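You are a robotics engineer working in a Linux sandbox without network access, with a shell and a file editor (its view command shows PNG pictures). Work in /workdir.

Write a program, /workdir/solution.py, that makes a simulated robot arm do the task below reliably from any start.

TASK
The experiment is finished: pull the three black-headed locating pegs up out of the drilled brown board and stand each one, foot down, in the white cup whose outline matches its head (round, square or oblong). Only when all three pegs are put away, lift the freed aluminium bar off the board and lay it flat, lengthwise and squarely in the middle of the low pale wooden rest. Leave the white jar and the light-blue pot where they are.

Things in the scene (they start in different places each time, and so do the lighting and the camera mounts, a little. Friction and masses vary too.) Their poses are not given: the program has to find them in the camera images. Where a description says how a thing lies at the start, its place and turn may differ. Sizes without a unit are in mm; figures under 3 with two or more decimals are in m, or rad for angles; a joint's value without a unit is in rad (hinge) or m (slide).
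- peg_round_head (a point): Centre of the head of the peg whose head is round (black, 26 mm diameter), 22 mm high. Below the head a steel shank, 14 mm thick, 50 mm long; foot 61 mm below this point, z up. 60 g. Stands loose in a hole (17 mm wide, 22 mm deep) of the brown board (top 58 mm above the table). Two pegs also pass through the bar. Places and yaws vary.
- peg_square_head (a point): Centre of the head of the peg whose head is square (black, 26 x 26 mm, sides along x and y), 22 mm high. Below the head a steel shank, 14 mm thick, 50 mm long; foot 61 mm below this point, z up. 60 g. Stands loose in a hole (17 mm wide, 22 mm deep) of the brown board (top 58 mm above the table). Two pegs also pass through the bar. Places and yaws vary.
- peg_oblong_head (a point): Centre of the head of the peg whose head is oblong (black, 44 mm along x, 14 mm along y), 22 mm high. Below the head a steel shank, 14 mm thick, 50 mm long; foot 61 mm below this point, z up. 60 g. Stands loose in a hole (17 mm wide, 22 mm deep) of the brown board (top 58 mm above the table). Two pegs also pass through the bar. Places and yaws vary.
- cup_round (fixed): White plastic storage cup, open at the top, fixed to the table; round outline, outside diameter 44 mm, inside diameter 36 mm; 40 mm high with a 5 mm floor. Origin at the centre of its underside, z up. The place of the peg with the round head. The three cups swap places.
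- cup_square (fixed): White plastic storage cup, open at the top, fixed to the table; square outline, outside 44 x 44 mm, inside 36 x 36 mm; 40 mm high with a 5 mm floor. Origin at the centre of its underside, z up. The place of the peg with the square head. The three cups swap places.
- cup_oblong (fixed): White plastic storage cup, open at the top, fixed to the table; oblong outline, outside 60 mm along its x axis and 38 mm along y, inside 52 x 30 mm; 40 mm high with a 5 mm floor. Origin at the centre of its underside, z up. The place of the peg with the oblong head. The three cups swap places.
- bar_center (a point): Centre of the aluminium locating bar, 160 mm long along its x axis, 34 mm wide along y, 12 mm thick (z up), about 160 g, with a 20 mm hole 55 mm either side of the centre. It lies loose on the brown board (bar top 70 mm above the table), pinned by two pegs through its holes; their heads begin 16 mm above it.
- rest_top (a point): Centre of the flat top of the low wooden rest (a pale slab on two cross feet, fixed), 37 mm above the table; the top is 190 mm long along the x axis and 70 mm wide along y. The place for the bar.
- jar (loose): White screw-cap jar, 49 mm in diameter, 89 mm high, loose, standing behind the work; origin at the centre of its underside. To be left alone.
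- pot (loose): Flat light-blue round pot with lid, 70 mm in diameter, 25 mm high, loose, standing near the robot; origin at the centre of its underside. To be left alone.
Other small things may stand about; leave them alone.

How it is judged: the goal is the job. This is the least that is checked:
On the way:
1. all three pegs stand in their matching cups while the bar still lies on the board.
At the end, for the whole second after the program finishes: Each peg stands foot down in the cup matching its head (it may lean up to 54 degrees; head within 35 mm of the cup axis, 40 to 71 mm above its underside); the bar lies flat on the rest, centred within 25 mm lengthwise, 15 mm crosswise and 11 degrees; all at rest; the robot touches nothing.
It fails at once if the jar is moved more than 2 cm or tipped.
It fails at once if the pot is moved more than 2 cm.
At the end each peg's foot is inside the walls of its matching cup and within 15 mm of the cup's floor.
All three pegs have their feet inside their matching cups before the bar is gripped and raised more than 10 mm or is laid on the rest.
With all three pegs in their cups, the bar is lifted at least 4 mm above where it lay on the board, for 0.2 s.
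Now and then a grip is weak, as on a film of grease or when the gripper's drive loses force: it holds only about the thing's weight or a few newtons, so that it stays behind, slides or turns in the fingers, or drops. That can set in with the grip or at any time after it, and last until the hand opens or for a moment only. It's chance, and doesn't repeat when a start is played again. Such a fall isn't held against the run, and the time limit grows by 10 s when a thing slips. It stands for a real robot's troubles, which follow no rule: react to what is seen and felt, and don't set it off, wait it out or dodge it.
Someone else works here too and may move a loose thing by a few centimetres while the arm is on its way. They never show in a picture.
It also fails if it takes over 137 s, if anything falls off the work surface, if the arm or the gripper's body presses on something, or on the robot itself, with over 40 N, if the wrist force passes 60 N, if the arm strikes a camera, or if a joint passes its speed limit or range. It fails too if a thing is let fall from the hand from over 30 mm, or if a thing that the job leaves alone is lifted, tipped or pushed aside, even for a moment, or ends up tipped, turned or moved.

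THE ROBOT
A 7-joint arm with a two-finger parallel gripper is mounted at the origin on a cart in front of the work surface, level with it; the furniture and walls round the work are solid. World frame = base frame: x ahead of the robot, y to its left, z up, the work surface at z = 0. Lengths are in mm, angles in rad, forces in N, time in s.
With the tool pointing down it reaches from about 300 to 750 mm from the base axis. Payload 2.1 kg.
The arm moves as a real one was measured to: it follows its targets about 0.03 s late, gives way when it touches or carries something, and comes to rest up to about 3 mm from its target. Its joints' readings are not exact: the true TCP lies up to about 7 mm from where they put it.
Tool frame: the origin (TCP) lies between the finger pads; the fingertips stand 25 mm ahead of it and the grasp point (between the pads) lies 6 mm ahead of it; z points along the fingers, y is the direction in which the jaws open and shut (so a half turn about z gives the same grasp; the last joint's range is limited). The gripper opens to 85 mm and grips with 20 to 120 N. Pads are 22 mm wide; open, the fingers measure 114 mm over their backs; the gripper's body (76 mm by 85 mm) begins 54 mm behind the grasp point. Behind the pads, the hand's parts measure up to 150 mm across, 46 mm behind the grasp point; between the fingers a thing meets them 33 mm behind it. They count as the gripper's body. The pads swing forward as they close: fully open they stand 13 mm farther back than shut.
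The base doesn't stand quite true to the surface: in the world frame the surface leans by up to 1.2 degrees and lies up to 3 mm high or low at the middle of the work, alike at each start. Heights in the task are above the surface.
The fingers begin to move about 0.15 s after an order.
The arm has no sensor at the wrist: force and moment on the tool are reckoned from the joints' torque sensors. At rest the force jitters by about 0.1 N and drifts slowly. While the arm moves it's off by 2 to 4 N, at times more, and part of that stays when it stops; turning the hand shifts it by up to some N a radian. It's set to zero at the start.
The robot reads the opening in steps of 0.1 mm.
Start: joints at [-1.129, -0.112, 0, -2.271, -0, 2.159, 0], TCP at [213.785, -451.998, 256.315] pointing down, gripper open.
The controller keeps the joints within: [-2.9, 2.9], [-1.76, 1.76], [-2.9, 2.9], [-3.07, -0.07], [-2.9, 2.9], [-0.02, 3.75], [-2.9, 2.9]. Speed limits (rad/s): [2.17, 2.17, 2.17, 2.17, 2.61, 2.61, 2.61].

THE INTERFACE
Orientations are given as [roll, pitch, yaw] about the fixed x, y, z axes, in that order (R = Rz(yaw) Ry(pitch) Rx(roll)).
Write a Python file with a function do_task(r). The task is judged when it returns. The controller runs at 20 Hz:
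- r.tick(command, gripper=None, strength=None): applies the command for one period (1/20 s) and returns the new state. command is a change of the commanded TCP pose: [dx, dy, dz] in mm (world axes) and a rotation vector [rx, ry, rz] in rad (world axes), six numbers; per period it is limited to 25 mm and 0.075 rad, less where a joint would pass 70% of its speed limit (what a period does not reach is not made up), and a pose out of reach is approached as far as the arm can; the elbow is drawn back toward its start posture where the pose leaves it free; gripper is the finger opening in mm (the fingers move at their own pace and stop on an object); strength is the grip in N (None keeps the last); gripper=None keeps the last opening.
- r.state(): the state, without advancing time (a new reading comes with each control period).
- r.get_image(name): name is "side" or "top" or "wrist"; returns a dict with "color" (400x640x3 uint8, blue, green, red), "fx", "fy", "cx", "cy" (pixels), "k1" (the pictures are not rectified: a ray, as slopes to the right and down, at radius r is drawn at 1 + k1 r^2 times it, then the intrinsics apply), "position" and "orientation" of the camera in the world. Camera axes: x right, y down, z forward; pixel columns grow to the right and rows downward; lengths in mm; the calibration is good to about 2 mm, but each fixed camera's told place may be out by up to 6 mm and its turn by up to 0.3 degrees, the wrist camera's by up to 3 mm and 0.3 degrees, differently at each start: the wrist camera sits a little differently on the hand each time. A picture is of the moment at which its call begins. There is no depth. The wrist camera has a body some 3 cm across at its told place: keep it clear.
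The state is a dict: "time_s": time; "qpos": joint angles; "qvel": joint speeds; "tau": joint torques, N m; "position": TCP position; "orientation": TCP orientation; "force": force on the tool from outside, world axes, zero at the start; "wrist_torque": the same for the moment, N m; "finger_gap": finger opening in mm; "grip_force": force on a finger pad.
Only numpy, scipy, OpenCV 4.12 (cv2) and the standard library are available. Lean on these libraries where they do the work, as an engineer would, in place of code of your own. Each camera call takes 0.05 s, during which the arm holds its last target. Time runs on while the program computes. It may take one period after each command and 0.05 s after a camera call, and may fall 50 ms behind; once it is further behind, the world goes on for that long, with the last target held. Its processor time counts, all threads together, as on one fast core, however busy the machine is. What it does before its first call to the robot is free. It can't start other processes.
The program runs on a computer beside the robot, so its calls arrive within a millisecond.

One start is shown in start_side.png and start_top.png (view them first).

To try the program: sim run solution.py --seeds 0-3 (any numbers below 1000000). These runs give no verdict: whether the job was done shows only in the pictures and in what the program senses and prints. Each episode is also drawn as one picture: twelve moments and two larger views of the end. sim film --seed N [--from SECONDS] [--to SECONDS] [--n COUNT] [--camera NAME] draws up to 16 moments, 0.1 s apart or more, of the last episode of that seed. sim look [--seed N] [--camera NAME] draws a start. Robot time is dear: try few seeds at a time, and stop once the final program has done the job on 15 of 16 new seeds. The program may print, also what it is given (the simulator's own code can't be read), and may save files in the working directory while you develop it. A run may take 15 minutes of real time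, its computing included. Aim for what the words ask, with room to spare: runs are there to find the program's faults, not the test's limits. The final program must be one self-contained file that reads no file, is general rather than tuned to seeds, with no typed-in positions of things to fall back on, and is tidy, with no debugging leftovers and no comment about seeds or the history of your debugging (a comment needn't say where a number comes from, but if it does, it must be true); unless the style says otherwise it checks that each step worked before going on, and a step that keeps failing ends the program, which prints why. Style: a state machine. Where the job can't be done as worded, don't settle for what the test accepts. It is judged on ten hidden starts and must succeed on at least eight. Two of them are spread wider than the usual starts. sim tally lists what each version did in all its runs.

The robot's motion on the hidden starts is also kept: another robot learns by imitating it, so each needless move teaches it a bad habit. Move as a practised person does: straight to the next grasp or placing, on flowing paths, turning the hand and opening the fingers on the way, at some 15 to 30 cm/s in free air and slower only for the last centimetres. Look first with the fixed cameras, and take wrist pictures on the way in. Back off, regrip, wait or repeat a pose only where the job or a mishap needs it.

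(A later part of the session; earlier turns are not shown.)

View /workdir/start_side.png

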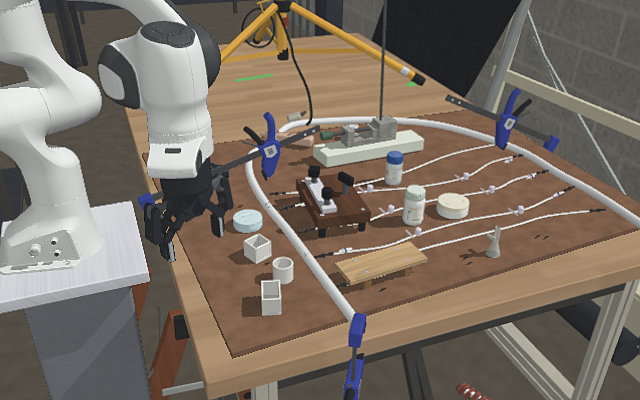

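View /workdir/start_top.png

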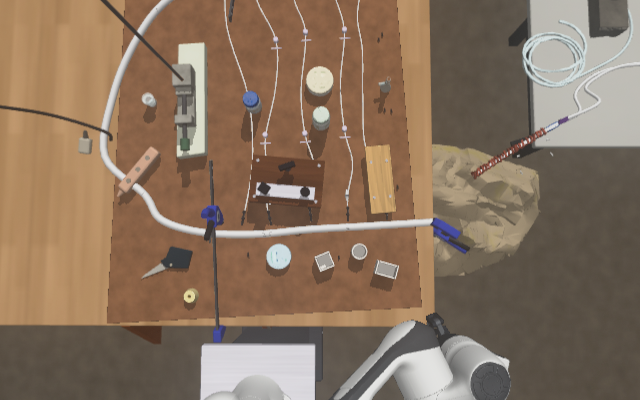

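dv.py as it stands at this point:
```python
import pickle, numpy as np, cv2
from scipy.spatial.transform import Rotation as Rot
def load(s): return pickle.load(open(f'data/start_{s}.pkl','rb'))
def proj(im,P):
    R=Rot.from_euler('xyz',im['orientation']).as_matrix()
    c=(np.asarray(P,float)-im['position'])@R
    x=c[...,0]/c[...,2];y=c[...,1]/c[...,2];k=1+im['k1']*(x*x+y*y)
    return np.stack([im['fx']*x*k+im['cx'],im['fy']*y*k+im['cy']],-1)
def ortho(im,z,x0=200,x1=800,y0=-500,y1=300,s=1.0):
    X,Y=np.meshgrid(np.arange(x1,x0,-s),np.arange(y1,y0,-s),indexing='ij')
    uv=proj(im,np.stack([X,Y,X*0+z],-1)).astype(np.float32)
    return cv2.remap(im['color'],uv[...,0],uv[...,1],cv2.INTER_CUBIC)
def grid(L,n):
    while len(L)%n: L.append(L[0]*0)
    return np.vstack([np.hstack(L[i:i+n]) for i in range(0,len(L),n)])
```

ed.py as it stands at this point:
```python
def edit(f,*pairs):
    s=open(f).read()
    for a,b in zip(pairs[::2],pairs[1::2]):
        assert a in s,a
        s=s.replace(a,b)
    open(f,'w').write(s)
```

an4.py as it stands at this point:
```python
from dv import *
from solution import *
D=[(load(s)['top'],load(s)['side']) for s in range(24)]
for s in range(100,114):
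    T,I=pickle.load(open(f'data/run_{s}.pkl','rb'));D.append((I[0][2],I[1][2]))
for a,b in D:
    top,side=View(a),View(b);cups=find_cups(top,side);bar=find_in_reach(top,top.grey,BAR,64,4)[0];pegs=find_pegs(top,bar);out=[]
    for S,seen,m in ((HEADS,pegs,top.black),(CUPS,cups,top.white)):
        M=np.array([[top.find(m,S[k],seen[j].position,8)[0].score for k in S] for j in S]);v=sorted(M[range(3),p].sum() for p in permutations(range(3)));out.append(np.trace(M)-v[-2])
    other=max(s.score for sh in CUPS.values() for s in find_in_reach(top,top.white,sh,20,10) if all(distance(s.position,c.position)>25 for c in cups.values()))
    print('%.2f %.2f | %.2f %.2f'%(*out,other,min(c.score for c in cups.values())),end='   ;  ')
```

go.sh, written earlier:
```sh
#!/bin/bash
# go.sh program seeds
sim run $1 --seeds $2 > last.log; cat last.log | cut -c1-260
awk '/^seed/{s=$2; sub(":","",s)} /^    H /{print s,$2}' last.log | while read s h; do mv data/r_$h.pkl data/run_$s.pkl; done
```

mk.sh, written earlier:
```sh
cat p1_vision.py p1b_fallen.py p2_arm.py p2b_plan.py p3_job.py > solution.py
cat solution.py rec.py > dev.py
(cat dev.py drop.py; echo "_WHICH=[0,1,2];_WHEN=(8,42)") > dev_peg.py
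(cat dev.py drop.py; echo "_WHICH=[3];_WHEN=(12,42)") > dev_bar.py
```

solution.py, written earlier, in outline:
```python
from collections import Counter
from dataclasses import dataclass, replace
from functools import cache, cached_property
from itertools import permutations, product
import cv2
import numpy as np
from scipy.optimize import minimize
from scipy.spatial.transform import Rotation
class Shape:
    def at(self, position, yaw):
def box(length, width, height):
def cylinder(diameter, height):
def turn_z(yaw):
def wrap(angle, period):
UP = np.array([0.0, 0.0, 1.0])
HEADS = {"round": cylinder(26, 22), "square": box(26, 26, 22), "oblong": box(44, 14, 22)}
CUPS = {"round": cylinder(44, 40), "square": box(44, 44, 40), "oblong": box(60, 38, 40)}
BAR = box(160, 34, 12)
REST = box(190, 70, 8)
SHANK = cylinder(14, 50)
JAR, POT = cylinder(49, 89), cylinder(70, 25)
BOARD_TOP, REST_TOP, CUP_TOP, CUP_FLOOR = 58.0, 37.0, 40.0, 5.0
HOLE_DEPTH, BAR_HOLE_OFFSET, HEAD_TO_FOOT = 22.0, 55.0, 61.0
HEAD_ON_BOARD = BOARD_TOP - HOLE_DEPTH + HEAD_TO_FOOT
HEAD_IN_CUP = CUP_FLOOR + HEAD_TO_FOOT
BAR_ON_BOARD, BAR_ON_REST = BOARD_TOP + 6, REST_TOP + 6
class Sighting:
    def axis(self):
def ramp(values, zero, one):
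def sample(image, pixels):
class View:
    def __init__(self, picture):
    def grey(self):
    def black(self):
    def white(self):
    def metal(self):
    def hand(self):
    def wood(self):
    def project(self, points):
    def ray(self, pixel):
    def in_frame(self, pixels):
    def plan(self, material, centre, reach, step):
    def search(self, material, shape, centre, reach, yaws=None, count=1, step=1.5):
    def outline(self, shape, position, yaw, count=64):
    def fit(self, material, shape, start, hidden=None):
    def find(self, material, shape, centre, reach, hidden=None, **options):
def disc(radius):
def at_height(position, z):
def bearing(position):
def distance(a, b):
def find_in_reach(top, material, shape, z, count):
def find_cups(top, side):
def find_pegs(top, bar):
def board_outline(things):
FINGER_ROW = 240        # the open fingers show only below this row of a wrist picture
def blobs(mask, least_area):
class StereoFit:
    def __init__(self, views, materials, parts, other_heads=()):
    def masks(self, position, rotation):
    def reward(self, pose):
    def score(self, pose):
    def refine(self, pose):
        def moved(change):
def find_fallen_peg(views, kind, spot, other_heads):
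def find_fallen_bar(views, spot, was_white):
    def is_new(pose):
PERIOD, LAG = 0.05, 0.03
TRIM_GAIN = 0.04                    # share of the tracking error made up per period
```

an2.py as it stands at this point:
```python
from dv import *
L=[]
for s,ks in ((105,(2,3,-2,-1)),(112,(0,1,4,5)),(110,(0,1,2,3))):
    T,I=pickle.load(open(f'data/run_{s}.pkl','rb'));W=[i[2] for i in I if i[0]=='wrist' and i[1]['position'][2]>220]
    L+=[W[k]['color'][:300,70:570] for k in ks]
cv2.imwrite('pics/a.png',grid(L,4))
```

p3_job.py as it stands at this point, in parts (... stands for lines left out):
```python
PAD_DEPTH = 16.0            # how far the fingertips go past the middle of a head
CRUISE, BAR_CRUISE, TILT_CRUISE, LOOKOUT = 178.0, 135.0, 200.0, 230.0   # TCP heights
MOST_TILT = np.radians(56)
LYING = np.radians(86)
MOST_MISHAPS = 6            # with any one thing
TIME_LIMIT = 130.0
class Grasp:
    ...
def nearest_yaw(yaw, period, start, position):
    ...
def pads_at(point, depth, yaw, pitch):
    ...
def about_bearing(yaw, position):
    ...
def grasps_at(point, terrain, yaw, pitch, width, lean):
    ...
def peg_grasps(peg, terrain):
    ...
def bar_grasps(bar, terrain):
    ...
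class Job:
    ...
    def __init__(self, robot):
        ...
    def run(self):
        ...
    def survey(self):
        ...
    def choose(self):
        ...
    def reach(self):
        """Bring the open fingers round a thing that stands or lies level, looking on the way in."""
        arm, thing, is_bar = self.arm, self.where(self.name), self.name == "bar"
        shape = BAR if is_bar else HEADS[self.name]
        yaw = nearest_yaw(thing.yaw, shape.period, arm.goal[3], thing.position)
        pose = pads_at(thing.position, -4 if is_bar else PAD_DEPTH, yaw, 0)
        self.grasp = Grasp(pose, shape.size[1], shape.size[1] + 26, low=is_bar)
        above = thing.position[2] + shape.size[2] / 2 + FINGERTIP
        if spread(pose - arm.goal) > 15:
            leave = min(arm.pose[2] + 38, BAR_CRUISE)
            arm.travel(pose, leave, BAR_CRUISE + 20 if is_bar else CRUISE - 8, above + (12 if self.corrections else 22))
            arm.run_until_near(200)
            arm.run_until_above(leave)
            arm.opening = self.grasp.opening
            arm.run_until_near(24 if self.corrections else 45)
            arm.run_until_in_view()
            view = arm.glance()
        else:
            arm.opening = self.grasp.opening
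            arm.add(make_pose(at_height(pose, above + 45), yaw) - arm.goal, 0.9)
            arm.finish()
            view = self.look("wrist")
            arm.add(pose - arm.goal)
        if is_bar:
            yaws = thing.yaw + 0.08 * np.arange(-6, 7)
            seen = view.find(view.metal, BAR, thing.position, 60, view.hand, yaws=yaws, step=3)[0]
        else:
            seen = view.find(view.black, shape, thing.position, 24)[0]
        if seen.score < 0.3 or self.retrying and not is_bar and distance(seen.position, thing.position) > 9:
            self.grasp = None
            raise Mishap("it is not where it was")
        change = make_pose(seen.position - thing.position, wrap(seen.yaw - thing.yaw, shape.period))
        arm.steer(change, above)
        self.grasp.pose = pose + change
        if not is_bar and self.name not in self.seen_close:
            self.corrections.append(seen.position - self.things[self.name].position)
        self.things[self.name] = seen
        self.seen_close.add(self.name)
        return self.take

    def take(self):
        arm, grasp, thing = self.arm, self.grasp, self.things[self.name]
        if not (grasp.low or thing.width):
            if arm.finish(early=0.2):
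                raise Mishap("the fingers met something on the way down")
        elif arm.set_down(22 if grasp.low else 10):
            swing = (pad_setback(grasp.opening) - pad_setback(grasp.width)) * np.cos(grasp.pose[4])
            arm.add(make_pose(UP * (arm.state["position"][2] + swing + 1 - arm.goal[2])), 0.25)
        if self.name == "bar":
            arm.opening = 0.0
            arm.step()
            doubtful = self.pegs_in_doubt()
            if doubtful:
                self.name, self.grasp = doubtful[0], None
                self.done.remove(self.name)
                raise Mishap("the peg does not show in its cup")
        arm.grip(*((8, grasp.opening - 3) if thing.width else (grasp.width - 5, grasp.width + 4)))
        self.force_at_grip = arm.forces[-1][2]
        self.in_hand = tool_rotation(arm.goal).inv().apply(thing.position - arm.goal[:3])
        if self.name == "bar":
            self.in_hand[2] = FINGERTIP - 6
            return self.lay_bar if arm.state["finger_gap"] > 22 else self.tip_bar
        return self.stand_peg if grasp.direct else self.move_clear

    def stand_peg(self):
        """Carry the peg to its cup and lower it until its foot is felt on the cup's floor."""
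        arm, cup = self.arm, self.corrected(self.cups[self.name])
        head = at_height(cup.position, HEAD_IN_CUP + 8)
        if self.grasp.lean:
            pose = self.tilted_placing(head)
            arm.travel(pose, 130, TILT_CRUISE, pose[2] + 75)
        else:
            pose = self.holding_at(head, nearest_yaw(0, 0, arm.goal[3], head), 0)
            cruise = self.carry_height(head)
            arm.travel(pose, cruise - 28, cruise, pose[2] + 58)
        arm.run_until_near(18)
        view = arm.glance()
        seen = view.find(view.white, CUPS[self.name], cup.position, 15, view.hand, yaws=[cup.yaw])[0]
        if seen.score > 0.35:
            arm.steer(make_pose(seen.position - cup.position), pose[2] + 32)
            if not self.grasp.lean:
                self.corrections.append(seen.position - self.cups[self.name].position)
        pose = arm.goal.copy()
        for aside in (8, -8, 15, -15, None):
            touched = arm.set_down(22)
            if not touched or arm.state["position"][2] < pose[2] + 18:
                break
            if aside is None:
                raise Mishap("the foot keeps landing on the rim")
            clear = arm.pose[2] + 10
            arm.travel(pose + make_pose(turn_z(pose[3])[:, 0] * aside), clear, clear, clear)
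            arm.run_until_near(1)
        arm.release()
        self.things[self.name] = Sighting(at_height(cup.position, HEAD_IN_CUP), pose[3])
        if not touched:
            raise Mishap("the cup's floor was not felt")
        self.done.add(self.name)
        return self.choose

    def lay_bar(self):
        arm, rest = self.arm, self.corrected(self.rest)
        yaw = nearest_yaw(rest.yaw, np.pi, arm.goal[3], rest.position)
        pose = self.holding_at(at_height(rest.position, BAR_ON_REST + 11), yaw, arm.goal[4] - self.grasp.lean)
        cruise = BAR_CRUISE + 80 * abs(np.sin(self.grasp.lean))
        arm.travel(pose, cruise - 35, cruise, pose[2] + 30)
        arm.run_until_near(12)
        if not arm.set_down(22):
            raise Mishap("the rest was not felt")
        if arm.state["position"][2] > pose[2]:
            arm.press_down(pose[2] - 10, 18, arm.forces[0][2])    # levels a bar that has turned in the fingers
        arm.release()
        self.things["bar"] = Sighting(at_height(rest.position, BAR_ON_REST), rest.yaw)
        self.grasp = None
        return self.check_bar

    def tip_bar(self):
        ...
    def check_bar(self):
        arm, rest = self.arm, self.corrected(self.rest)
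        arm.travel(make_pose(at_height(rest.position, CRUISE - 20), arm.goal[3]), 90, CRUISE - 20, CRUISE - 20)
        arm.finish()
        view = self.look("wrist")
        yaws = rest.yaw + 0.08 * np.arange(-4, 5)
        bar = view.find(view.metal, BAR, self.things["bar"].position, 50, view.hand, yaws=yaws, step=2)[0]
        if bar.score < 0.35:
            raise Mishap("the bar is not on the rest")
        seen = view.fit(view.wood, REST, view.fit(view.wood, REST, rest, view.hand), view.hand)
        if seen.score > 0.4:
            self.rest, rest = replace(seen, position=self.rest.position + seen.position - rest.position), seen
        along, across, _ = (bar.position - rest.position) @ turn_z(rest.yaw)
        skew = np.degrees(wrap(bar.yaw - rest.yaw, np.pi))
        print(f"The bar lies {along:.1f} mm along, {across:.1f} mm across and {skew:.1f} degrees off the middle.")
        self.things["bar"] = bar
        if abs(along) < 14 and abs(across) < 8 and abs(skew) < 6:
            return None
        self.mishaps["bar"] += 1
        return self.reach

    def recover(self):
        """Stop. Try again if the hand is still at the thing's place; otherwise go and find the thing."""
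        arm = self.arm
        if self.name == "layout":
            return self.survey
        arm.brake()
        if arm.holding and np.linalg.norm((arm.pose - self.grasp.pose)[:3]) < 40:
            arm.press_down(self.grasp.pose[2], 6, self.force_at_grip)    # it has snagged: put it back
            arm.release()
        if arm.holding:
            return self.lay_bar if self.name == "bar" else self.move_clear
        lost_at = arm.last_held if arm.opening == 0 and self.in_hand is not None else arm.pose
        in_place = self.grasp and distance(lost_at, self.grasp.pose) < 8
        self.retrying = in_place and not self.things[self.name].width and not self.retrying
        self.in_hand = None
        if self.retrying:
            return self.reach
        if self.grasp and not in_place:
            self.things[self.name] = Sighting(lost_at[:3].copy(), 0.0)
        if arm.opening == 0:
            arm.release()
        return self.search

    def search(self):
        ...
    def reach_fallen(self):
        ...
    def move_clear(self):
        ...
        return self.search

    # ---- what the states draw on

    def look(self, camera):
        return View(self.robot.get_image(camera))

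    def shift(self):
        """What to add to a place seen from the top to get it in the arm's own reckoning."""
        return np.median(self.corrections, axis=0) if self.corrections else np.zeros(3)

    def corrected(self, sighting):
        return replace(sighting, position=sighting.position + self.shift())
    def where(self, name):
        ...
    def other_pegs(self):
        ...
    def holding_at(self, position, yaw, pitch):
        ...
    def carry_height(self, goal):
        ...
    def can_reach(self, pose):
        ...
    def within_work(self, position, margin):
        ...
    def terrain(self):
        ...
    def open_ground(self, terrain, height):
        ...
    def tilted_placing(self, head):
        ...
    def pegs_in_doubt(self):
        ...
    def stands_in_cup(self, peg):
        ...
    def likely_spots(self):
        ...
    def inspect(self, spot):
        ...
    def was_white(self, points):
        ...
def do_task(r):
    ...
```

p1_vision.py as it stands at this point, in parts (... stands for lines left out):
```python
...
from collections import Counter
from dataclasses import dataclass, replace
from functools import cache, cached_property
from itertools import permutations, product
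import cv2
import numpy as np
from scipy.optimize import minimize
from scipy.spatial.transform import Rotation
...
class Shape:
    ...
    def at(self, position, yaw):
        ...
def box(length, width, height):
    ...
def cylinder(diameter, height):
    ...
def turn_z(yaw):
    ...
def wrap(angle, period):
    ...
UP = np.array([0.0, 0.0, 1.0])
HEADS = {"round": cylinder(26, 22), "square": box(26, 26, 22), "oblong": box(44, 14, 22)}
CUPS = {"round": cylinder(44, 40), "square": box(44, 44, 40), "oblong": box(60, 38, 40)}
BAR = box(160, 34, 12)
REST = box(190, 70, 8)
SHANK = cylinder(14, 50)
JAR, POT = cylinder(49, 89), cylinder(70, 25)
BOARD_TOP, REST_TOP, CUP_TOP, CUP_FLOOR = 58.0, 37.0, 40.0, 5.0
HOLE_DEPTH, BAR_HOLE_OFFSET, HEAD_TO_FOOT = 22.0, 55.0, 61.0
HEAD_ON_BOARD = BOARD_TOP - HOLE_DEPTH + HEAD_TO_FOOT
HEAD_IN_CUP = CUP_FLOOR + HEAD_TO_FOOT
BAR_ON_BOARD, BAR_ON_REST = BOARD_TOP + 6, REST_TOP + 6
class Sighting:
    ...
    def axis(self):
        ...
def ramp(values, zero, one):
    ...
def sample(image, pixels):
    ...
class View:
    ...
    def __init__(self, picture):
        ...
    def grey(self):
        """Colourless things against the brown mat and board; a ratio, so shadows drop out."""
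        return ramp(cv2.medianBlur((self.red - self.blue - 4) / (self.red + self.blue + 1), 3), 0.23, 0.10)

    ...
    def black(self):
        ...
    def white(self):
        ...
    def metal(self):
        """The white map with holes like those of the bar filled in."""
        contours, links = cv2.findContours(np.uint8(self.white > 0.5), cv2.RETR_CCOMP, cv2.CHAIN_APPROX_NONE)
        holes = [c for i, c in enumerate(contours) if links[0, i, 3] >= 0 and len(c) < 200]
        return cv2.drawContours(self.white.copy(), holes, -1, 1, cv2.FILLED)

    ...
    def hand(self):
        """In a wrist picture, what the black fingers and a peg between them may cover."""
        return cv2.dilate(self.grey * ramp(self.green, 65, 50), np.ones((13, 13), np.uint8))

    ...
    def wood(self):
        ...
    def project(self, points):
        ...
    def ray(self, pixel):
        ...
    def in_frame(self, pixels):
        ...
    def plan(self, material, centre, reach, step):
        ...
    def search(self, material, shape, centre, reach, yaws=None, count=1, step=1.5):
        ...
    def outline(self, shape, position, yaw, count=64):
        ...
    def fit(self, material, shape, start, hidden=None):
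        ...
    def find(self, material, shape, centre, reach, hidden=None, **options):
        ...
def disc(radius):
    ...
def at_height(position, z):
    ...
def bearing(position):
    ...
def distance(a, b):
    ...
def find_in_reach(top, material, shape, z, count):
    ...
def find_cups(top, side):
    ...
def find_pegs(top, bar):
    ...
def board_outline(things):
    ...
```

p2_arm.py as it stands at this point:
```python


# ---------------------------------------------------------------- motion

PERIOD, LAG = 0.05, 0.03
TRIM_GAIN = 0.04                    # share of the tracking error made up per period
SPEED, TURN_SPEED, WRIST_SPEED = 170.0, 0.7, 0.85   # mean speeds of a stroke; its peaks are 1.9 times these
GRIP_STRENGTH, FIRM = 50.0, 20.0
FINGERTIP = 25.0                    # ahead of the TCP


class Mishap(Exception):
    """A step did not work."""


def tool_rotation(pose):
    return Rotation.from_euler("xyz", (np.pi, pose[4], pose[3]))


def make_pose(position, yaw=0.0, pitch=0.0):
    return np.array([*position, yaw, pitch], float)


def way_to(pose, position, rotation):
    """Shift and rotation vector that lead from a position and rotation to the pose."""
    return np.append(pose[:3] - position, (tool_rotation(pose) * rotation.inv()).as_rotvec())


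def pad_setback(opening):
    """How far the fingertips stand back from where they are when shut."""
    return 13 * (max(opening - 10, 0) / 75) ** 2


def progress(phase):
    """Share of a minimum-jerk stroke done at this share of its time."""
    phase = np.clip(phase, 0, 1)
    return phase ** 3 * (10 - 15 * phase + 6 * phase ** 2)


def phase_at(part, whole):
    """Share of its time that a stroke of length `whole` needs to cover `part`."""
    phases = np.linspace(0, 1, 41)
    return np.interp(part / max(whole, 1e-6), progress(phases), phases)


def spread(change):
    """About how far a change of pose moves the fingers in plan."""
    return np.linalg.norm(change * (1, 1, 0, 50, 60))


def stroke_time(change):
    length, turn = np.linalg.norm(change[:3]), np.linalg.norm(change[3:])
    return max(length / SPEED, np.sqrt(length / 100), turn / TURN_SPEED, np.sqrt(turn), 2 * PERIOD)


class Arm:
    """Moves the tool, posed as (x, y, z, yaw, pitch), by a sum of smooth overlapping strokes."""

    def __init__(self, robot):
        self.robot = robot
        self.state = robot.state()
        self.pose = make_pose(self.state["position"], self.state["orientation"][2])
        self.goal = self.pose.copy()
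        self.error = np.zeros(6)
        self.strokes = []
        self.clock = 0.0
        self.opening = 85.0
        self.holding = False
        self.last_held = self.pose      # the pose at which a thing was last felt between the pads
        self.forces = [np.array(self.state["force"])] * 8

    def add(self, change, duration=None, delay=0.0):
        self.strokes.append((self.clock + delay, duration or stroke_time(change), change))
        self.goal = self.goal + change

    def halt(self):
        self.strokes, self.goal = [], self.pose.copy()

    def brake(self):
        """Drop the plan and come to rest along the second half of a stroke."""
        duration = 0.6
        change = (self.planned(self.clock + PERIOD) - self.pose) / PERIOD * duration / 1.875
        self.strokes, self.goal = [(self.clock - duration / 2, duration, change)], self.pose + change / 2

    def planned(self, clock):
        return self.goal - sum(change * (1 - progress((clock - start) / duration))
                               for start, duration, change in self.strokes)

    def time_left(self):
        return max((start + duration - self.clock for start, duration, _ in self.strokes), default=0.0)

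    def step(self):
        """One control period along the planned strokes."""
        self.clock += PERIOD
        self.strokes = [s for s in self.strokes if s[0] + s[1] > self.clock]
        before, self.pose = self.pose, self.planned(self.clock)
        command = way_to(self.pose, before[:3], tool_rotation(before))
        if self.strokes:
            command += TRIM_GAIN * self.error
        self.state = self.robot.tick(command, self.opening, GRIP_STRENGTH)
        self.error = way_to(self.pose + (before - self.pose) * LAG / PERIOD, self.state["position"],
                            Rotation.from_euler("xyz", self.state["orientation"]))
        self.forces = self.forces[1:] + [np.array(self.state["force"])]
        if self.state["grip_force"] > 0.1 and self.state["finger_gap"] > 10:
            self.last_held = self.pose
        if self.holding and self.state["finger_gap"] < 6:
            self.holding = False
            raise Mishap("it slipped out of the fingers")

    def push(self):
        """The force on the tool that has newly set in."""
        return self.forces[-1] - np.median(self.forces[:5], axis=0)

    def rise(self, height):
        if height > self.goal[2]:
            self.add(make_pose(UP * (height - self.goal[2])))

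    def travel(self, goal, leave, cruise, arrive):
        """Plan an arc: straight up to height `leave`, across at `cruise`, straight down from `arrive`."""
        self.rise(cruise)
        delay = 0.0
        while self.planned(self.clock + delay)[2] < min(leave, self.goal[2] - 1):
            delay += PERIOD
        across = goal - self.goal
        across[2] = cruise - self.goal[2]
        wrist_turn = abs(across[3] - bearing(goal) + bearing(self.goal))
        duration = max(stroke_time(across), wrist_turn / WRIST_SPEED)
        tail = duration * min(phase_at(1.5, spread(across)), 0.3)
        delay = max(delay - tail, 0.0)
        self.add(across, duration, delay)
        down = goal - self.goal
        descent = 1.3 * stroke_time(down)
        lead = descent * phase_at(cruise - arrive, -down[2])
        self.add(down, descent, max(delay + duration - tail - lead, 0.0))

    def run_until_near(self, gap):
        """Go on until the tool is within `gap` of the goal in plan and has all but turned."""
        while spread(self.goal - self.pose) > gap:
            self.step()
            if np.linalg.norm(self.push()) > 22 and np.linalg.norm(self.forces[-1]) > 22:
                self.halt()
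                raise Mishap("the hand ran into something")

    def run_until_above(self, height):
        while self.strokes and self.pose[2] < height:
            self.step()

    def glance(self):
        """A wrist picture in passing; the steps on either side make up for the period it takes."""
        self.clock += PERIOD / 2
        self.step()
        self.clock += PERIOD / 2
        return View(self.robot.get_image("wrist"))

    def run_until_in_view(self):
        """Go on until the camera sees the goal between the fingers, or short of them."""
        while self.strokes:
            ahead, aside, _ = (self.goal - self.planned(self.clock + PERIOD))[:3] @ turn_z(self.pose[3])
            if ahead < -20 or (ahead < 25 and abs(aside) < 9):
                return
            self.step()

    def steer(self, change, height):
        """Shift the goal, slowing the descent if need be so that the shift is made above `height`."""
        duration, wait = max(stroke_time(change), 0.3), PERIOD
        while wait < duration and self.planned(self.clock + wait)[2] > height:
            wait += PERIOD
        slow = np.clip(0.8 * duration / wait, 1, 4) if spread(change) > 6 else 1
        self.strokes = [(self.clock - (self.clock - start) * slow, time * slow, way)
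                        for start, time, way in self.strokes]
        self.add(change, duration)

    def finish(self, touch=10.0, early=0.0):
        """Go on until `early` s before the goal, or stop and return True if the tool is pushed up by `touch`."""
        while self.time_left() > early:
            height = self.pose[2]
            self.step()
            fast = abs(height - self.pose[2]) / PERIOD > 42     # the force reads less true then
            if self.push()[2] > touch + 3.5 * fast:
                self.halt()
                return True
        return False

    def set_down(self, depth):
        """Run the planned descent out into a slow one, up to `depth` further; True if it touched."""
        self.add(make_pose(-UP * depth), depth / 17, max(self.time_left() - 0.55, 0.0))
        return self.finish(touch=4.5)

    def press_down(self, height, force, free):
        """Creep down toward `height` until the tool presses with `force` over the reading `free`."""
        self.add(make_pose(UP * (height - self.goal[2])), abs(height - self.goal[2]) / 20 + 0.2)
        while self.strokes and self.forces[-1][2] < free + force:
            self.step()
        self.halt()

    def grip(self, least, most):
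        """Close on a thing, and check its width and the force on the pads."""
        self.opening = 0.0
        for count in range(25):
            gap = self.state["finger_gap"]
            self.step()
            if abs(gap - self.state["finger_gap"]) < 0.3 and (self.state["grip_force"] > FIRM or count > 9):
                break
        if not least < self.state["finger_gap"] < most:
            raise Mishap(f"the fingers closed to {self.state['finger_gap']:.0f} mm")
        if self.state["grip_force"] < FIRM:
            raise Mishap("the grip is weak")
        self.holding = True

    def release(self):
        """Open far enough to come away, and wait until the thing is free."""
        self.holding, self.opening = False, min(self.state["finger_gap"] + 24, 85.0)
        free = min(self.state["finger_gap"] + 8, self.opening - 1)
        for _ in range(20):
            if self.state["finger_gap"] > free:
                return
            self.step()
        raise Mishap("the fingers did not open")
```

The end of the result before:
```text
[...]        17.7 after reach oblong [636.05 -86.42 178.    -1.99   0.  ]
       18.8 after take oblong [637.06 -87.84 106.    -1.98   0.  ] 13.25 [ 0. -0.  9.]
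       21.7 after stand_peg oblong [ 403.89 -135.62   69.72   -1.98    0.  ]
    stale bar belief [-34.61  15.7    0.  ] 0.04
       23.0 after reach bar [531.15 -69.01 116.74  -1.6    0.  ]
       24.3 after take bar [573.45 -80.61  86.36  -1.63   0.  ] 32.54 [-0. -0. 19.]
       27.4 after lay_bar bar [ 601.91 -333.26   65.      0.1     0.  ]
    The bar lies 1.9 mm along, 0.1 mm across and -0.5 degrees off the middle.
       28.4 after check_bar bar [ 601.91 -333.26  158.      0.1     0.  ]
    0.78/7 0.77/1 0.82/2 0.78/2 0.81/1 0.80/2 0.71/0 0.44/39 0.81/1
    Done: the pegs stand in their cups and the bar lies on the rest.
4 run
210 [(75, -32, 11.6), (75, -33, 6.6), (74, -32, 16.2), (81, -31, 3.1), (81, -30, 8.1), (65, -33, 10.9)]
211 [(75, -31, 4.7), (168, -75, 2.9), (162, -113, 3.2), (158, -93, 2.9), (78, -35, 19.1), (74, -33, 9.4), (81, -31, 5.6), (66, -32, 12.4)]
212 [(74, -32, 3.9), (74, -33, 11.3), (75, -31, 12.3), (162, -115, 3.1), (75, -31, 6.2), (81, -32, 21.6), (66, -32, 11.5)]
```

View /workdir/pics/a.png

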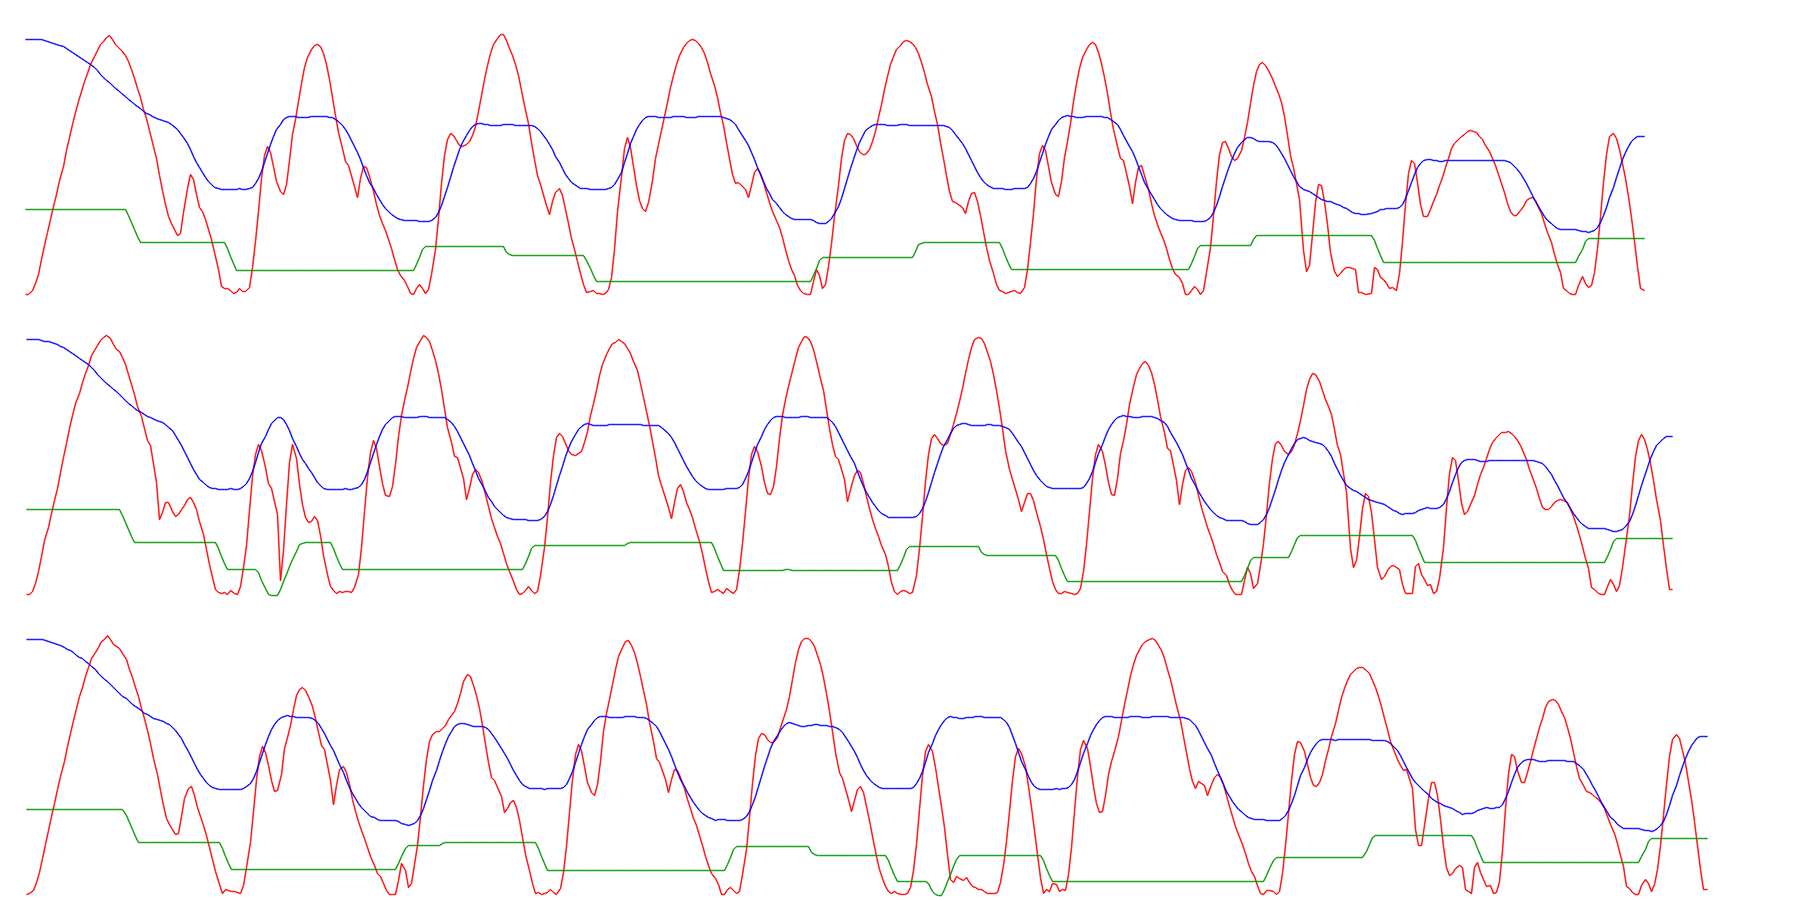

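```bash
cd /workdir; python3 - <<'E'
from dv import *
for s,t0 in ((203,11.0),(211,4.3),(212,15.0),(213,16.8)):
    T,I=pickle.load(open(f'data/run_{s}.pkl','rb'))
    print(s,' '.join('[z%.0f g%.1f G%.1f Fz%.0f]'%(x[2]['position'][2],x[2]['finger_gap'],x[2]['grip_force'],x[2]['force'][2]) for x in T if t0-1.0<x[2]['time_s']<t0))
from ed import edit
s=open('p3_job.py').read()
a=s.index("        if spread(pose - arm.goal) > 15:");b=s.index("        if is_bar:\n            yaws")
s=s[:a]+'''        view = self.approach(above, 45 if is_bar else 12 if self.corrections else 22)
'''+s[b:]
open('p3_job.py','w').write(s)
edit('p3_job.py','''    def shift(self):''','''    def approach(self, above, room):
        """Head for the grasp, lined up `room` over the height `above`; returns a picture from the way."""
        arm, pose = self.arm, self.grasp.pose
        if self.retrying or distance(pose, arm.goal) < 60:
            arm.opening = self.grasp.opening
            arm.add(make_pose(at_height(pose, max(arm.goal[2], above + room)), pose[3]) - arm.goal)
            while arm.time_left() > 0.2 or arm.state["finger_gap"] < arm.opening - 6:
                arm.step()
            arm.add(pose - arm.goal)
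        else:
            leave = min(arm.pose[2] + 38, BAR_CRUISE)
            arm.travel(pose, leave, CRUISE - 8, above + room)
            arm.run_until_near(200)
            arm.run_until_above(leave)
            arm.opening = self.grasp.opening
            arm.run_until_near(24 if self.corrections else 45)
            arm.run_until_in_view()
        return arm.glance()

    def shift(self):''',
'''            arm.step()
            doubtful =''','''            arm.step()
            if not thing.width:
                view = self.look("wrist")
                seen = view.find(view.metal, BAR, thing.position, 42, view.hand, yaws=[thing.yaw], step=2)[0]
                lengthwise = turn_z(thing.yaw)[:, 0]
                slid = (seen.position - thing.position) @ lengthwise
                if seen.score > 0.3 and abs(slid) > 5:
                    thing.position = thing.position + slid * lengthwise
            doubtful =''',"abs(along) < 14 and abs(across) < 8 and abs(skew) < 6","abs(along) < 11 and abs(across) < 7 and abs(skew) < 5")
E
sed -n '/^_ch=/,$p' dev_mv.py > mv.py; sh mk.sh; cat dev.py mv.py > dev_mv.py;  ./go.sh dev_mv.py 211-214 | grep -v "drawn\|after"
```

```text
203 [z106 g52.0 G0.0 Fz-3] [z106 g52.0 G0.0 Fz-2] [z106 g52.0 G0.0 Fz-2] [z106 g52.0 G0.0 Fz-2] [z106 g52.0 G0.0 Fz-3] [z106 g46.1 G0.0 Fz-3] [z106 g38.8 G0.0 Fz-3] [z106 g31.3 G0.0 Fz-3] [z106 g24.5 G50.9 Fz0] [z106 g24.4 G49.0 Fz-3] [z106 g24.4 G49.0 Fz-4] [z106 g24.4 G49.0 Fz-4] [z106 g24.4 G49.0 Fz-4] [z108 g24.7 G38.5 Fz-5] [z111 g25.5 G10.4 Fz-6] [z116 g25.5 G3.2 Fz-5] [z124 g25.5 G2.2 Fz-5] [z133 g25.2 G3.8 Fz-4] [z142 g18.9 G0.0 Fz-3] [z151 g10.8 G0.0 Fz-1]
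211 [z109 g52.0 G0.0 Fz1] [z107 g52.0 G0.0 Fz1] [z106 g52.0 G0.0 Fz1] [z106 g52.0 G0.0 Fz1] [z106 g46.1 G0.0 Fz1] [z106 g38.8 G0.0 Fz1] [z106 g31.3 G0.0 Fz1] [z106 g25.3 G50.1 Fz4] [z106 g25.3 G49.6 Fz1] [z106 g25.3 G49.6 Fz1] [z106 g25.3 G49.6 Fz1] [z106 g25.3 G49.6 Fz-0] [z108 g25.8 G14.9 Fz-1] [z111 g26.0 G3.6 Fz-2] [z116 g26.0 G2.5 Fz-2] [z124 g26.0 G2.1 Fz-1] [z133 g26.0 G1.1 Fz0] [z142 g22.4 G0.0 Fz1] [z151 g14.3 G0.0 Fz-0] [z159 g6.3 G0.0 Fz0]
212 [z115 g40.0 G0.0 Fz1] [z112 g40.0 G0.0 Fz0] [z109 g40.0 G0.0 Fz-0] [z108 g40.0 G0.0 Fz-0] [z107 g40.0 G0.0 Fz-0] [z106 g40.0 G0.0 Fz0] [z106 g34.1 G0.0 Fz1] [z106 g26.7 G0.0 Fz1] [z106 g19.2 G0.0 Fz0] [z106 g13.2 G50.9 Fz2] [z106 g13.2 G50.8 Fz2] [z106 g13.2 G50.8 Fz1] [z106 g13.2 G50.8 Fz0] [z107 g13.2 G50.5 Fz-1] [z108 g13.7 G24.6 Fz-2] [z111 g13.9 G5.0 Fz-3] [z116 g14.0 G1.8 Fz-2] [z124 g14.0 G1.4 Fz-2] [z133 g14.0 G0.9 Fz-2] [z142 g12.0 G0.0 Fz-1]
213 [z112 g40.0 G0.0 Fz1] [z109 g40.0 G0.0 Fz1] [z108 g40.0 G0.0 Fz1] [z106 g40.0 G0.0 Fz1] [z106 g40.0 G0.0 Fz1] [z106 g34.1 G0.0 Fz1] [z106 g26.7 G0.0 Fz1] [z106 g19.2 G0.0 Fz1] [z106 g13.2 G50.5 Fz3] [z106 g13.2 G50.4 Fz0] [z106 g13.2 G50.3 Fz1] [z106 g13.2 G50.3 Fz1] [z107 g13.2 G50.2 Fz-0] [z108 g13.5 G36.7 Fz-1] [z111 g13.9 G6.2 Fz-2] [z116 g13.9 G3.8 Fz-3] [z124 g13.9 G2.8 Fz-2] [z133 g13.9 G1.8 Fz-1] [z142 g10.5 G0.0 Fz-0] [z151 g2.4 G0.0 Fz-0]
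seed 211: ran (26.65 s, 0.2 s of it while the program computed)
  peaks (forces smoothed over 0.04 s; joint_speed as a share of its limit): {'wrist_N': 9.33, 'joint_speed': 0.59}
    stale bar belief [31.61 21.09  0.  ] -0.08
    The bar lies 7.5 mm along, 2.2 mm across and -0.3 degrees off the middle.
    0.81/4 0.63/4 0.83/3 0.68/3 0.80/2 0.69/2 0.78/34 0.42/4 0.85/7
    Done: the pegs stand in their cups and the bar lies on the rest.
seed 212: ran (26.66 s, 0.21 s of it while the program computed)
  peaks (forces smoothed over 0.04 s; joint_speed as a share of its limit): {'wrist_N': 10.2, 'joint_speed': 0.62}
    stale bar belief [ 33.68 -17.59   0.  ] -0.07
    The bar lies -7.0 mm along, 2.6 mm across and -0.7 degrees off the middle.
    0.79/6 0.81/2 0.75/2 0.69/2 0.66/7 0.75/2 0.51/39 0.45/12 0.83/8
    Done: the pegs stand in their cups and the bar lies on the rest.
seed 213: ran (35.7 s, 0.2 s of it while the program computed)
  peaks (forces smoothed over 0.04 s; joint_speed as a share of its limit): {'wrist_N': 14.05, 'joint_speed': 0.62}
    stale bar belief [-34.61  15.7    0.  ] 0.04
    The bar lies 15.8 mm along, 0.2 mm across and -0.3 degrees off the middle.
    0.78/7 0.77/1 0.82/2 0.78/2 0.81/1 0.71/0 0.51/40 0.51/16 0.78/15
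    The bar lies 14.1 mm along, -0.2 mm across and -0.4 degrees off the middle.
    0.83/3 0.54/13 0.76/14
    The bar lies 7.4 mm along, -0.3 mm across and -0.5 degrees off the middle.
    0.79/1 0.55/11 0.80/7
    Done: the pegs stand in their cups and the bar lies on the rest.
seed 214: ran (29.75 s, 0.2 s of it while the program computed)
  peaks (forces smoothed over 0.04 s; joint_speed as a share of its limit): {'wrist_N': 12.58, 'joint_speed': 0.61}
    stale bar belief [-36.9  -9.1   0. ] -0.03
    The bar lies 13.0 mm along, -0.0 mm across and -0.7 degrees off the middle.
    0.80/3 0.68/1 0.80/1 0.68/1 0.82/0 0.68/0 0.48/40 0.47/6 0.84/12
    The bar lies -3.2 mm along, 0.7 mm across and -0.5 degrees off the middle.
    0.82/2 0.61/2 0.82/3
    Done: the pegs stand in their cups and the bar lies on the rest.
4 run
```

```bash
cd /workdir; cat >> p1_vision.py <<'E'


def find_bar(wrist, expected):
    """The level bar, which may have been moved by some centimetres, in a wrist picture."""
    yaws = expected.yaw + 0.08 * np.arange(-6, 7)
    seen = wrist.find(wrist.metal, BAR, expected.position, 60, wrist.hand, yaws=yaws, step=3)[0]
    return centred_by_ends(wrist, seen)


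def centred_by_ends(wrist, bar):
    """The sighting slid lengthwise to agree with the bar's end nearest the camera that is in plain view."""
    half, steps = BAR.size[0] / 2, np.arange(0, 135, 0.5)
    lengthwise = turn_z(bar.yaw)[:, 0]
    for way in sorted((lengthwise, -lengthwise), key=lambda way: way @ (bar.position - wrist.origin)):
        pixels = wrist.project(bar.position + UP * BAR.size[2] / 2 + steps[:, None] * way)[None]
        end = np.argmax(sample(wrist.metal, pixels)[0] < 0.5)
        if abs(steps[end] - half) < 45 and wrist.in_frame(pixels[0, end]) and sample(wrist.hand, pixels)[0, end] < 0.5:
            return replace(bar, position=bar.position + (steps[end] - half) * way)
    return bar
E
python3 - <<'E'
from ed import edit
s=open('p3_job.py').read()
a=s.index('                view = self.look("wrist")\n                seen = view.find(view.metal, BAR, thing.position, 42');b=s.index("            doubtful = self.pegs")
s=s[:a]+'''                thing = centred_by_ends(self.look("wrist"), thing)\n'''+s[b:]
open('p3_job.py','w').write(s)
edit('p3_job.py','''        if is_bar:
            yaws = thing.yaw + 0.08 * np.arange(-6, 7)
            seen = view.find(view.metal, BAR, thing.position, 60, view.hand, yaws=yaws, step=3)[0]
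        else:
            seen = view.find(view.black, shape, thing.position, 24)[0]
''','''        seen = find_bar(view, thing) if is_bar else view.find(view.black, shape, thing.position, 27)[0]
''','''        yaws = rest.yaw + 0.08 * np.arange(-4, 5)
        bar = view.find(view.metal, BAR, self.things["bar"].position, 50, view.hand, yaws=yaws, step=2)[0]
''','''        bar = find_bar(view, self.things["bar"])
''',"        arm.run_until_near(18)\n","        arm.lift_off()\n        arm.run_until_near(18)\n","pose[2] + 30)\n","pose[2] + 30)\n        arm.lift_off()\n",
'''    # it has snagged: put it back
            arm.release()
''','''    # snagged or weakly held
            arm.release()
            if not self.things[self.name].width and not self.retrying:
                self.retrying, self.in_hand = True, None
                arm.add(self.grasp.pose - arm.goal, 0.5)
                return self.take
''')
edit('p1_vision.py',"len(c) < 200","len(c) < 240")
edit('p2_arm.py',"    def run_until_near(",'''    def lift_off(self):
        """Go through the first millimetres of a lift, checking that the grip stays firm."""
        start = self.pose[2]
        while self.strokes and self.pose[2] < start + 8:
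            self.step()
            if self.state["grip_force"] < FIRM:
                raise Mishap("the grip went weak")

    def run_until_near(''','''        duration = 0.6
        change = (self.planned(self.clock + PERIOD) - self.pose) / PERIOD * duration / 1.875
''','''        velocity = (self.planned(self.clock + PERIOD) - self.planned(self.clock)) / PERIOD
        duration = np.clip(np.hypot(spread(velocity), velocity[2]) / 500, 0.25, 0.6)
        change = velocity * duration / 1.875
''',"self.add(make_pose(UP * (height - self.goal[2])), abs(height - self.goal[2]) / 20 + 0.2)","down = make_pose(UP * (height - self.goal[2]))\n        self.add(down, 2 * stroke_time(down))")
E
sh mk.sh; python3 - <<'E'
from dv import *
from solution import *
np.set_printoptions(precision=1,suppress=True)
for s in (211,212,213,214,103,100,106,200,201):
    T,I=pickle.load(open(f'data/run_{s}.pkl','rb'));top=View(I[0][2]);bar=find_in_reach(top,top.grey,BAR,64,4)[0]
    k=[i for i,x in enumerate(I) if x[0]=='side'][1]
    if s>210:
        b=find_bar(View(I[k-2][2]),bar);print(s,b.position-bar.position,centred_by_ends(View(I[k-1][2]),b).position-b.position)
    else:
        b=find_bar(View(I[k-1][2]),bar);print(s,b.position-bar.position,b.score)
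        if s==103: v=View(I[k-1][2]);cv2.imwrite('pics/a.png',np.hstack([v.grey,v.metal,v.hand])*255)
E
```

View /workdir/pics/a.png

```text
211 [3.3 3.1 0. ] [-0.   0.5  0. ]
212 [-0.7 -8.9  0. ] [-1.   5.9  0. ]
213 [ 6.1 -2.8  0. ] [0. 0. 0.]
214 [4.7 4.3 0. ] [-0.1  0.5  0. ]
103 [  2.2 -12.5   0. ] 0.43196833152615893
100 [4.7 7.9 0. ] 0.506063898155551
106 [ 3.7 -0.1  0. ] 0.6474820231671277
200 [6.1 1.1 0. ] 0.7523069599529745
201 [ 1.9 -3.2  0. ] 0.7504234356616735
[ WARN:0@0.738] global loadsave.cpp:1063 imwrite_ Unsupported depth image for selected encoder is fallbacked to CV_8U.
```

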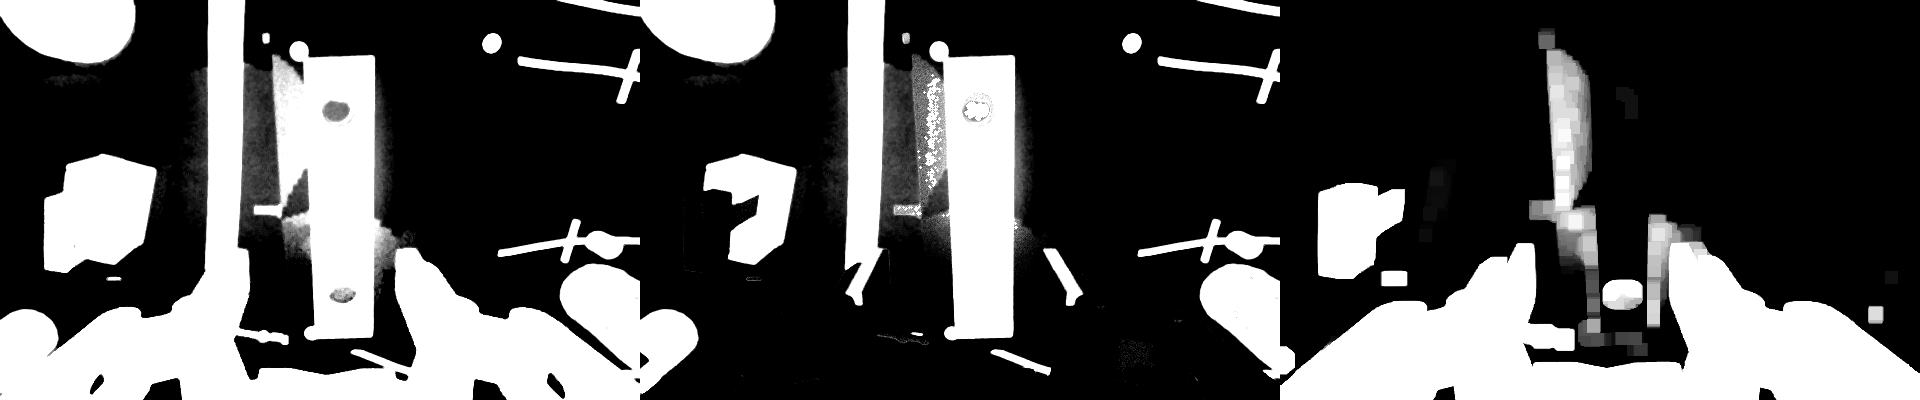

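```bash
cd /workdir; cat > replay.py <<'E'
from dv import *
from solution import *
import glob
R={'peg':[],'cup':[],'bar':[]}
for f in sorted(glob.glob('data/run_*.pkl')):
    T,I=pickle.load(open(f,'rb'));top=View(I[0][2]);bar=find_in_reach(top,top.grey,BAR,64,4)[0];pegs=find_pegs(top,bar);cups=find_cups(top,View(I[1][2]));C=[];done=set();rows=[]
    for n,st,im in I:
        p=st['position'];g=st['finger_gap']
        if n!='wrist' or not 112<p[2]<200 or abs(st['orientation'][1])>.1: continue
        v=View(im);sh=np.median(C,0) if C else np.zeros(3)
        k=min(pegs,key=lambda k:distance(pegs[k].position,p));c=min(cups,key=lambda k:distance(cups[k].position,p))
        if 36<g<57 and distance(pegs[k].position,p)<46 and k not in done:
            done.add(k);s=v.find(v.black,HEADS[k],pegs[k].position+sh,27)[0];C.append(s.position-pegs[k].position);rows.append(('peg',s.score,C[-1]))
        elif 8<g<27 and distance(cups[c].position,p)<30:
            s=v.find(v.white,CUPS[c],cups[c].position+sh,15,v.hand,yaws=[cups[c].yaw])[0];C.append(s.position-cups[c].position);rows.append(('cup',s.score,C[-1]))
        elif 58<g<62 and distance(bar.position,p)<70 and 'b' not in done:
            done.add('b');s=find_bar(v,replace(bar,position=bar.position+sh));rows.append(('bar',s.score,s.position-bar.position))
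    for k,sc,d in rows: R[k].append((round(float(sc),2),round(distance(d,np.median(C,0)),1),f[9:-4]))
for k,r in R.items(): print(k,len(r),np.mean([x[:2] for x in r],0).round(2),'\n ',sorted(r)[:7],'\n ',sorted(r,key=lambda x:-x[1])[:7])
E
python3 replay.py; cp p1_vision.py p1_old.py; python3 - <<'E'
from ed import edit
edit('p1_vision.py',"        return ramp(cv2.medianBlur((self.red - self.blue - 4) / (self.red + self.blue + 1), 3), 0.23, 0.10)",
'''        light = self.red + self.blue + 1
        light = np.minimum(light, 90 + 3 * np.maximum(light - 150, 0))     # haze lightens deep shade
        return ramp(cv2.medianBlur((self.red - self.blue - 4) / light, 3), 0.23, 0.10)''',
"        return cv2.dilate(self.grey * ramp(self.green, 65, 50), np.ones((13, 13), np.uint8))",
'''        dark = cv2.morphologyEx(np.uint8((self.grey > 0.5) & (self.green < 60)), cv2.MORPH_OPEN, disc(2))
        _, labels = cv2.connectedComponents(dark)
        return cv2.dilate(np.float32(dark * np.isin(labels, labels[-1])), np.ones((13, 13), np.uint8))''')
E
sh mk.sh; python3 replay.py; python3 an4.py
```

```text
peg 114 [0.77 1.35] 
  [(0.54, 5.2, '204'), (0.6, 0.1, '201'), (0.6, 1.1, '200'), (0.62, 1.6, '201'), (0.63, 1.4, '200'), (0.64, 0.3, '109'), (0.65, 2.1, '112')] 
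  [(0.66, 6.0, '212'), (0.54, 5.2, '204'), (0.81, 4.5, '101'), (0.78, 3.4, '108'), (0.82, 3.1, '110'), (0.84, 3.0, '110'), (0.69, 2.8, '100')]
cup 110 [0.74 1.21] 
  [(0.58, 1.4, '7'), (0.6, 2.2, '103'), (0.61, 1.3, '4'), (0.61, 3.2, '210'), (0.62, 1.5, '112'), (0.62, 1.9, '1'), (0.63, 3.5, '211')] 
  [(0.68, 5.4, '100'), (0.75, 4.0, '110'), (0.63, 3.5, '211'), (0.61, 3.2, '210'), (0.66, 3.1, '204'), (0.86, 3.0, '101'), (0.8, 2.7, '8')]
bar 38 [0.71 2.42] 
  [(0.39, 3.0, '103'), (0.48, 0.8, '100'), (0.51, 2.6, '213'), (0.51, 3.2, '212'), (0.58, 3.3, '214'), (0.6, 1.8, '9'), (0.61, 3.7, '206')] 
  [(0.81, 5.6, '205'), (0.76, 4.1, '1'), (0.82, 4.1, '10'), (0.84, 3.8, '112'), (0.61, 3.7, '206'), (0.79, 3.5, '6'), (0.82, 3.3, '113')]
peg 114 [0.78 1.31] 
  [(0.53, 5.1, '204'), (0.6, 0.1, '201'), (0.6, 1.1, '200'), (0.63, 1.4, '200'), (0.63, 1.6, '201'), (0.64, 0.2, '109'), (0.67, 1.4, '207')] 
  [(0.67, 5.5, '212'), (0.53, 5.1, '204'), (0.81, 4.3, '101'), (0.76, 3.2, '108'), (0.85, 3.1, '110'), (0.82, 3.0, '110'), (0.75, 2.7, '8')]
cup 110 [0.76 1.2 ] 
  [(0.61, 1.3, '4'), (0.61, 3.2, '210'), (0.62, 1.5, '112'), (0.62, 1.9, '1'), (0.63, 2.5, '103'), (0.63, 3.6, '211'), (0.65, 1.0, '1')] 
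  [(0.68, 5.5, '100'), (0.75, 4.0, '110'), (0.63, 3.6, '211'), (0.61, 3.2, '210'), (0.9, 3.0, '101'), (0.68, 2.9, '204'), (0.79, 2.9, '8')]
bar 38 [0.83 2.41] 
  [(0.66, 2.6, '213'), (0.7, 3.1, '103'), (0.72, 0.7, '203'), (0.76, 3.4, '214'), (0.77, 3.3, '201'), (0.78, 0.9, '210'), (0.78, 2.5, '200')] 
  [(0.84, 5.7, '205'), (0.83, 4.1, '212'), (0.85, 3.9, '10'), (0.84, 3.8, '1'), (0.86, 3.6, '112'), (0.82, 3.4, '206'), (0.76, 3.4, '214')]
0.28 0.63 | 0.64 0.85   ;  0.25 0.60 | 0.66 0.81   ;  0.32 0.64 | 0.64 0.85   ;  0.29 0.65 | 0.67 0.83   ;  0.34 0.67 | 0.66 0.84   ;  0.29 0.63 | 0.62 0.84   ;  0.31 0.63 | 0.63 0.85   ;  0.38 0.67 | 0.66 0.84   ;  0.27 0.57 | 0.66 0.80   ;  0.23 0.56 | 0.60 0.82   ;  0.32 0.64 | 0.60 0.81   ;  0.38 0.62 | 0.66 0.80   ;  0.34 0.62 | 0.62 0.82   ;  0.26 0.61 | 0.67 0.82   ;  0.34 0.63 | 0.64 0.86   ;  0.39 0.63 | 0.66 0.83   ;  0.37 0.61 | 0.66 0.81   ;  0.23 0.61 | 0.62 0.82   ;  0.23 0.62 | 0.65 0.85   ;  0.28 0.59 | 0.66 0.81   ;  0.36 0.65 | 0.66 0.83   ;  0.33 0.63 | 0.65 0.84   ;  0.34 0.60 | 0.63 0.83   ;  0.35 0.56 | 0.64 0.83   ;  0.16 0.58 | 0.69 0.81   ;  0.31 0.67 | 0.62 0.83   ;  0.30 0.65 | 0.66 0.85   ;  0.33 0.62 | 0.62 0.85   ;  0.36 0.59 | 0.60 0.82   ;  0.33 0.60 | 0.65 0.84   ;  0.23 0.67 | 0.63 0.83   ;  0.32 0.61 | 0.64 0.83   ;  0.38 0.61 | 0.69 0.83   ;  0.34 0.64 | 0.61 0.86   ;  0.29 0.59 | 0.66 0.78   ;  0.20 0.65 | 0.64 0.82   ;  0.31 0.67 | 0.69 0.84   ;  0.34 0.65 | 0.66 0.84   ;
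```

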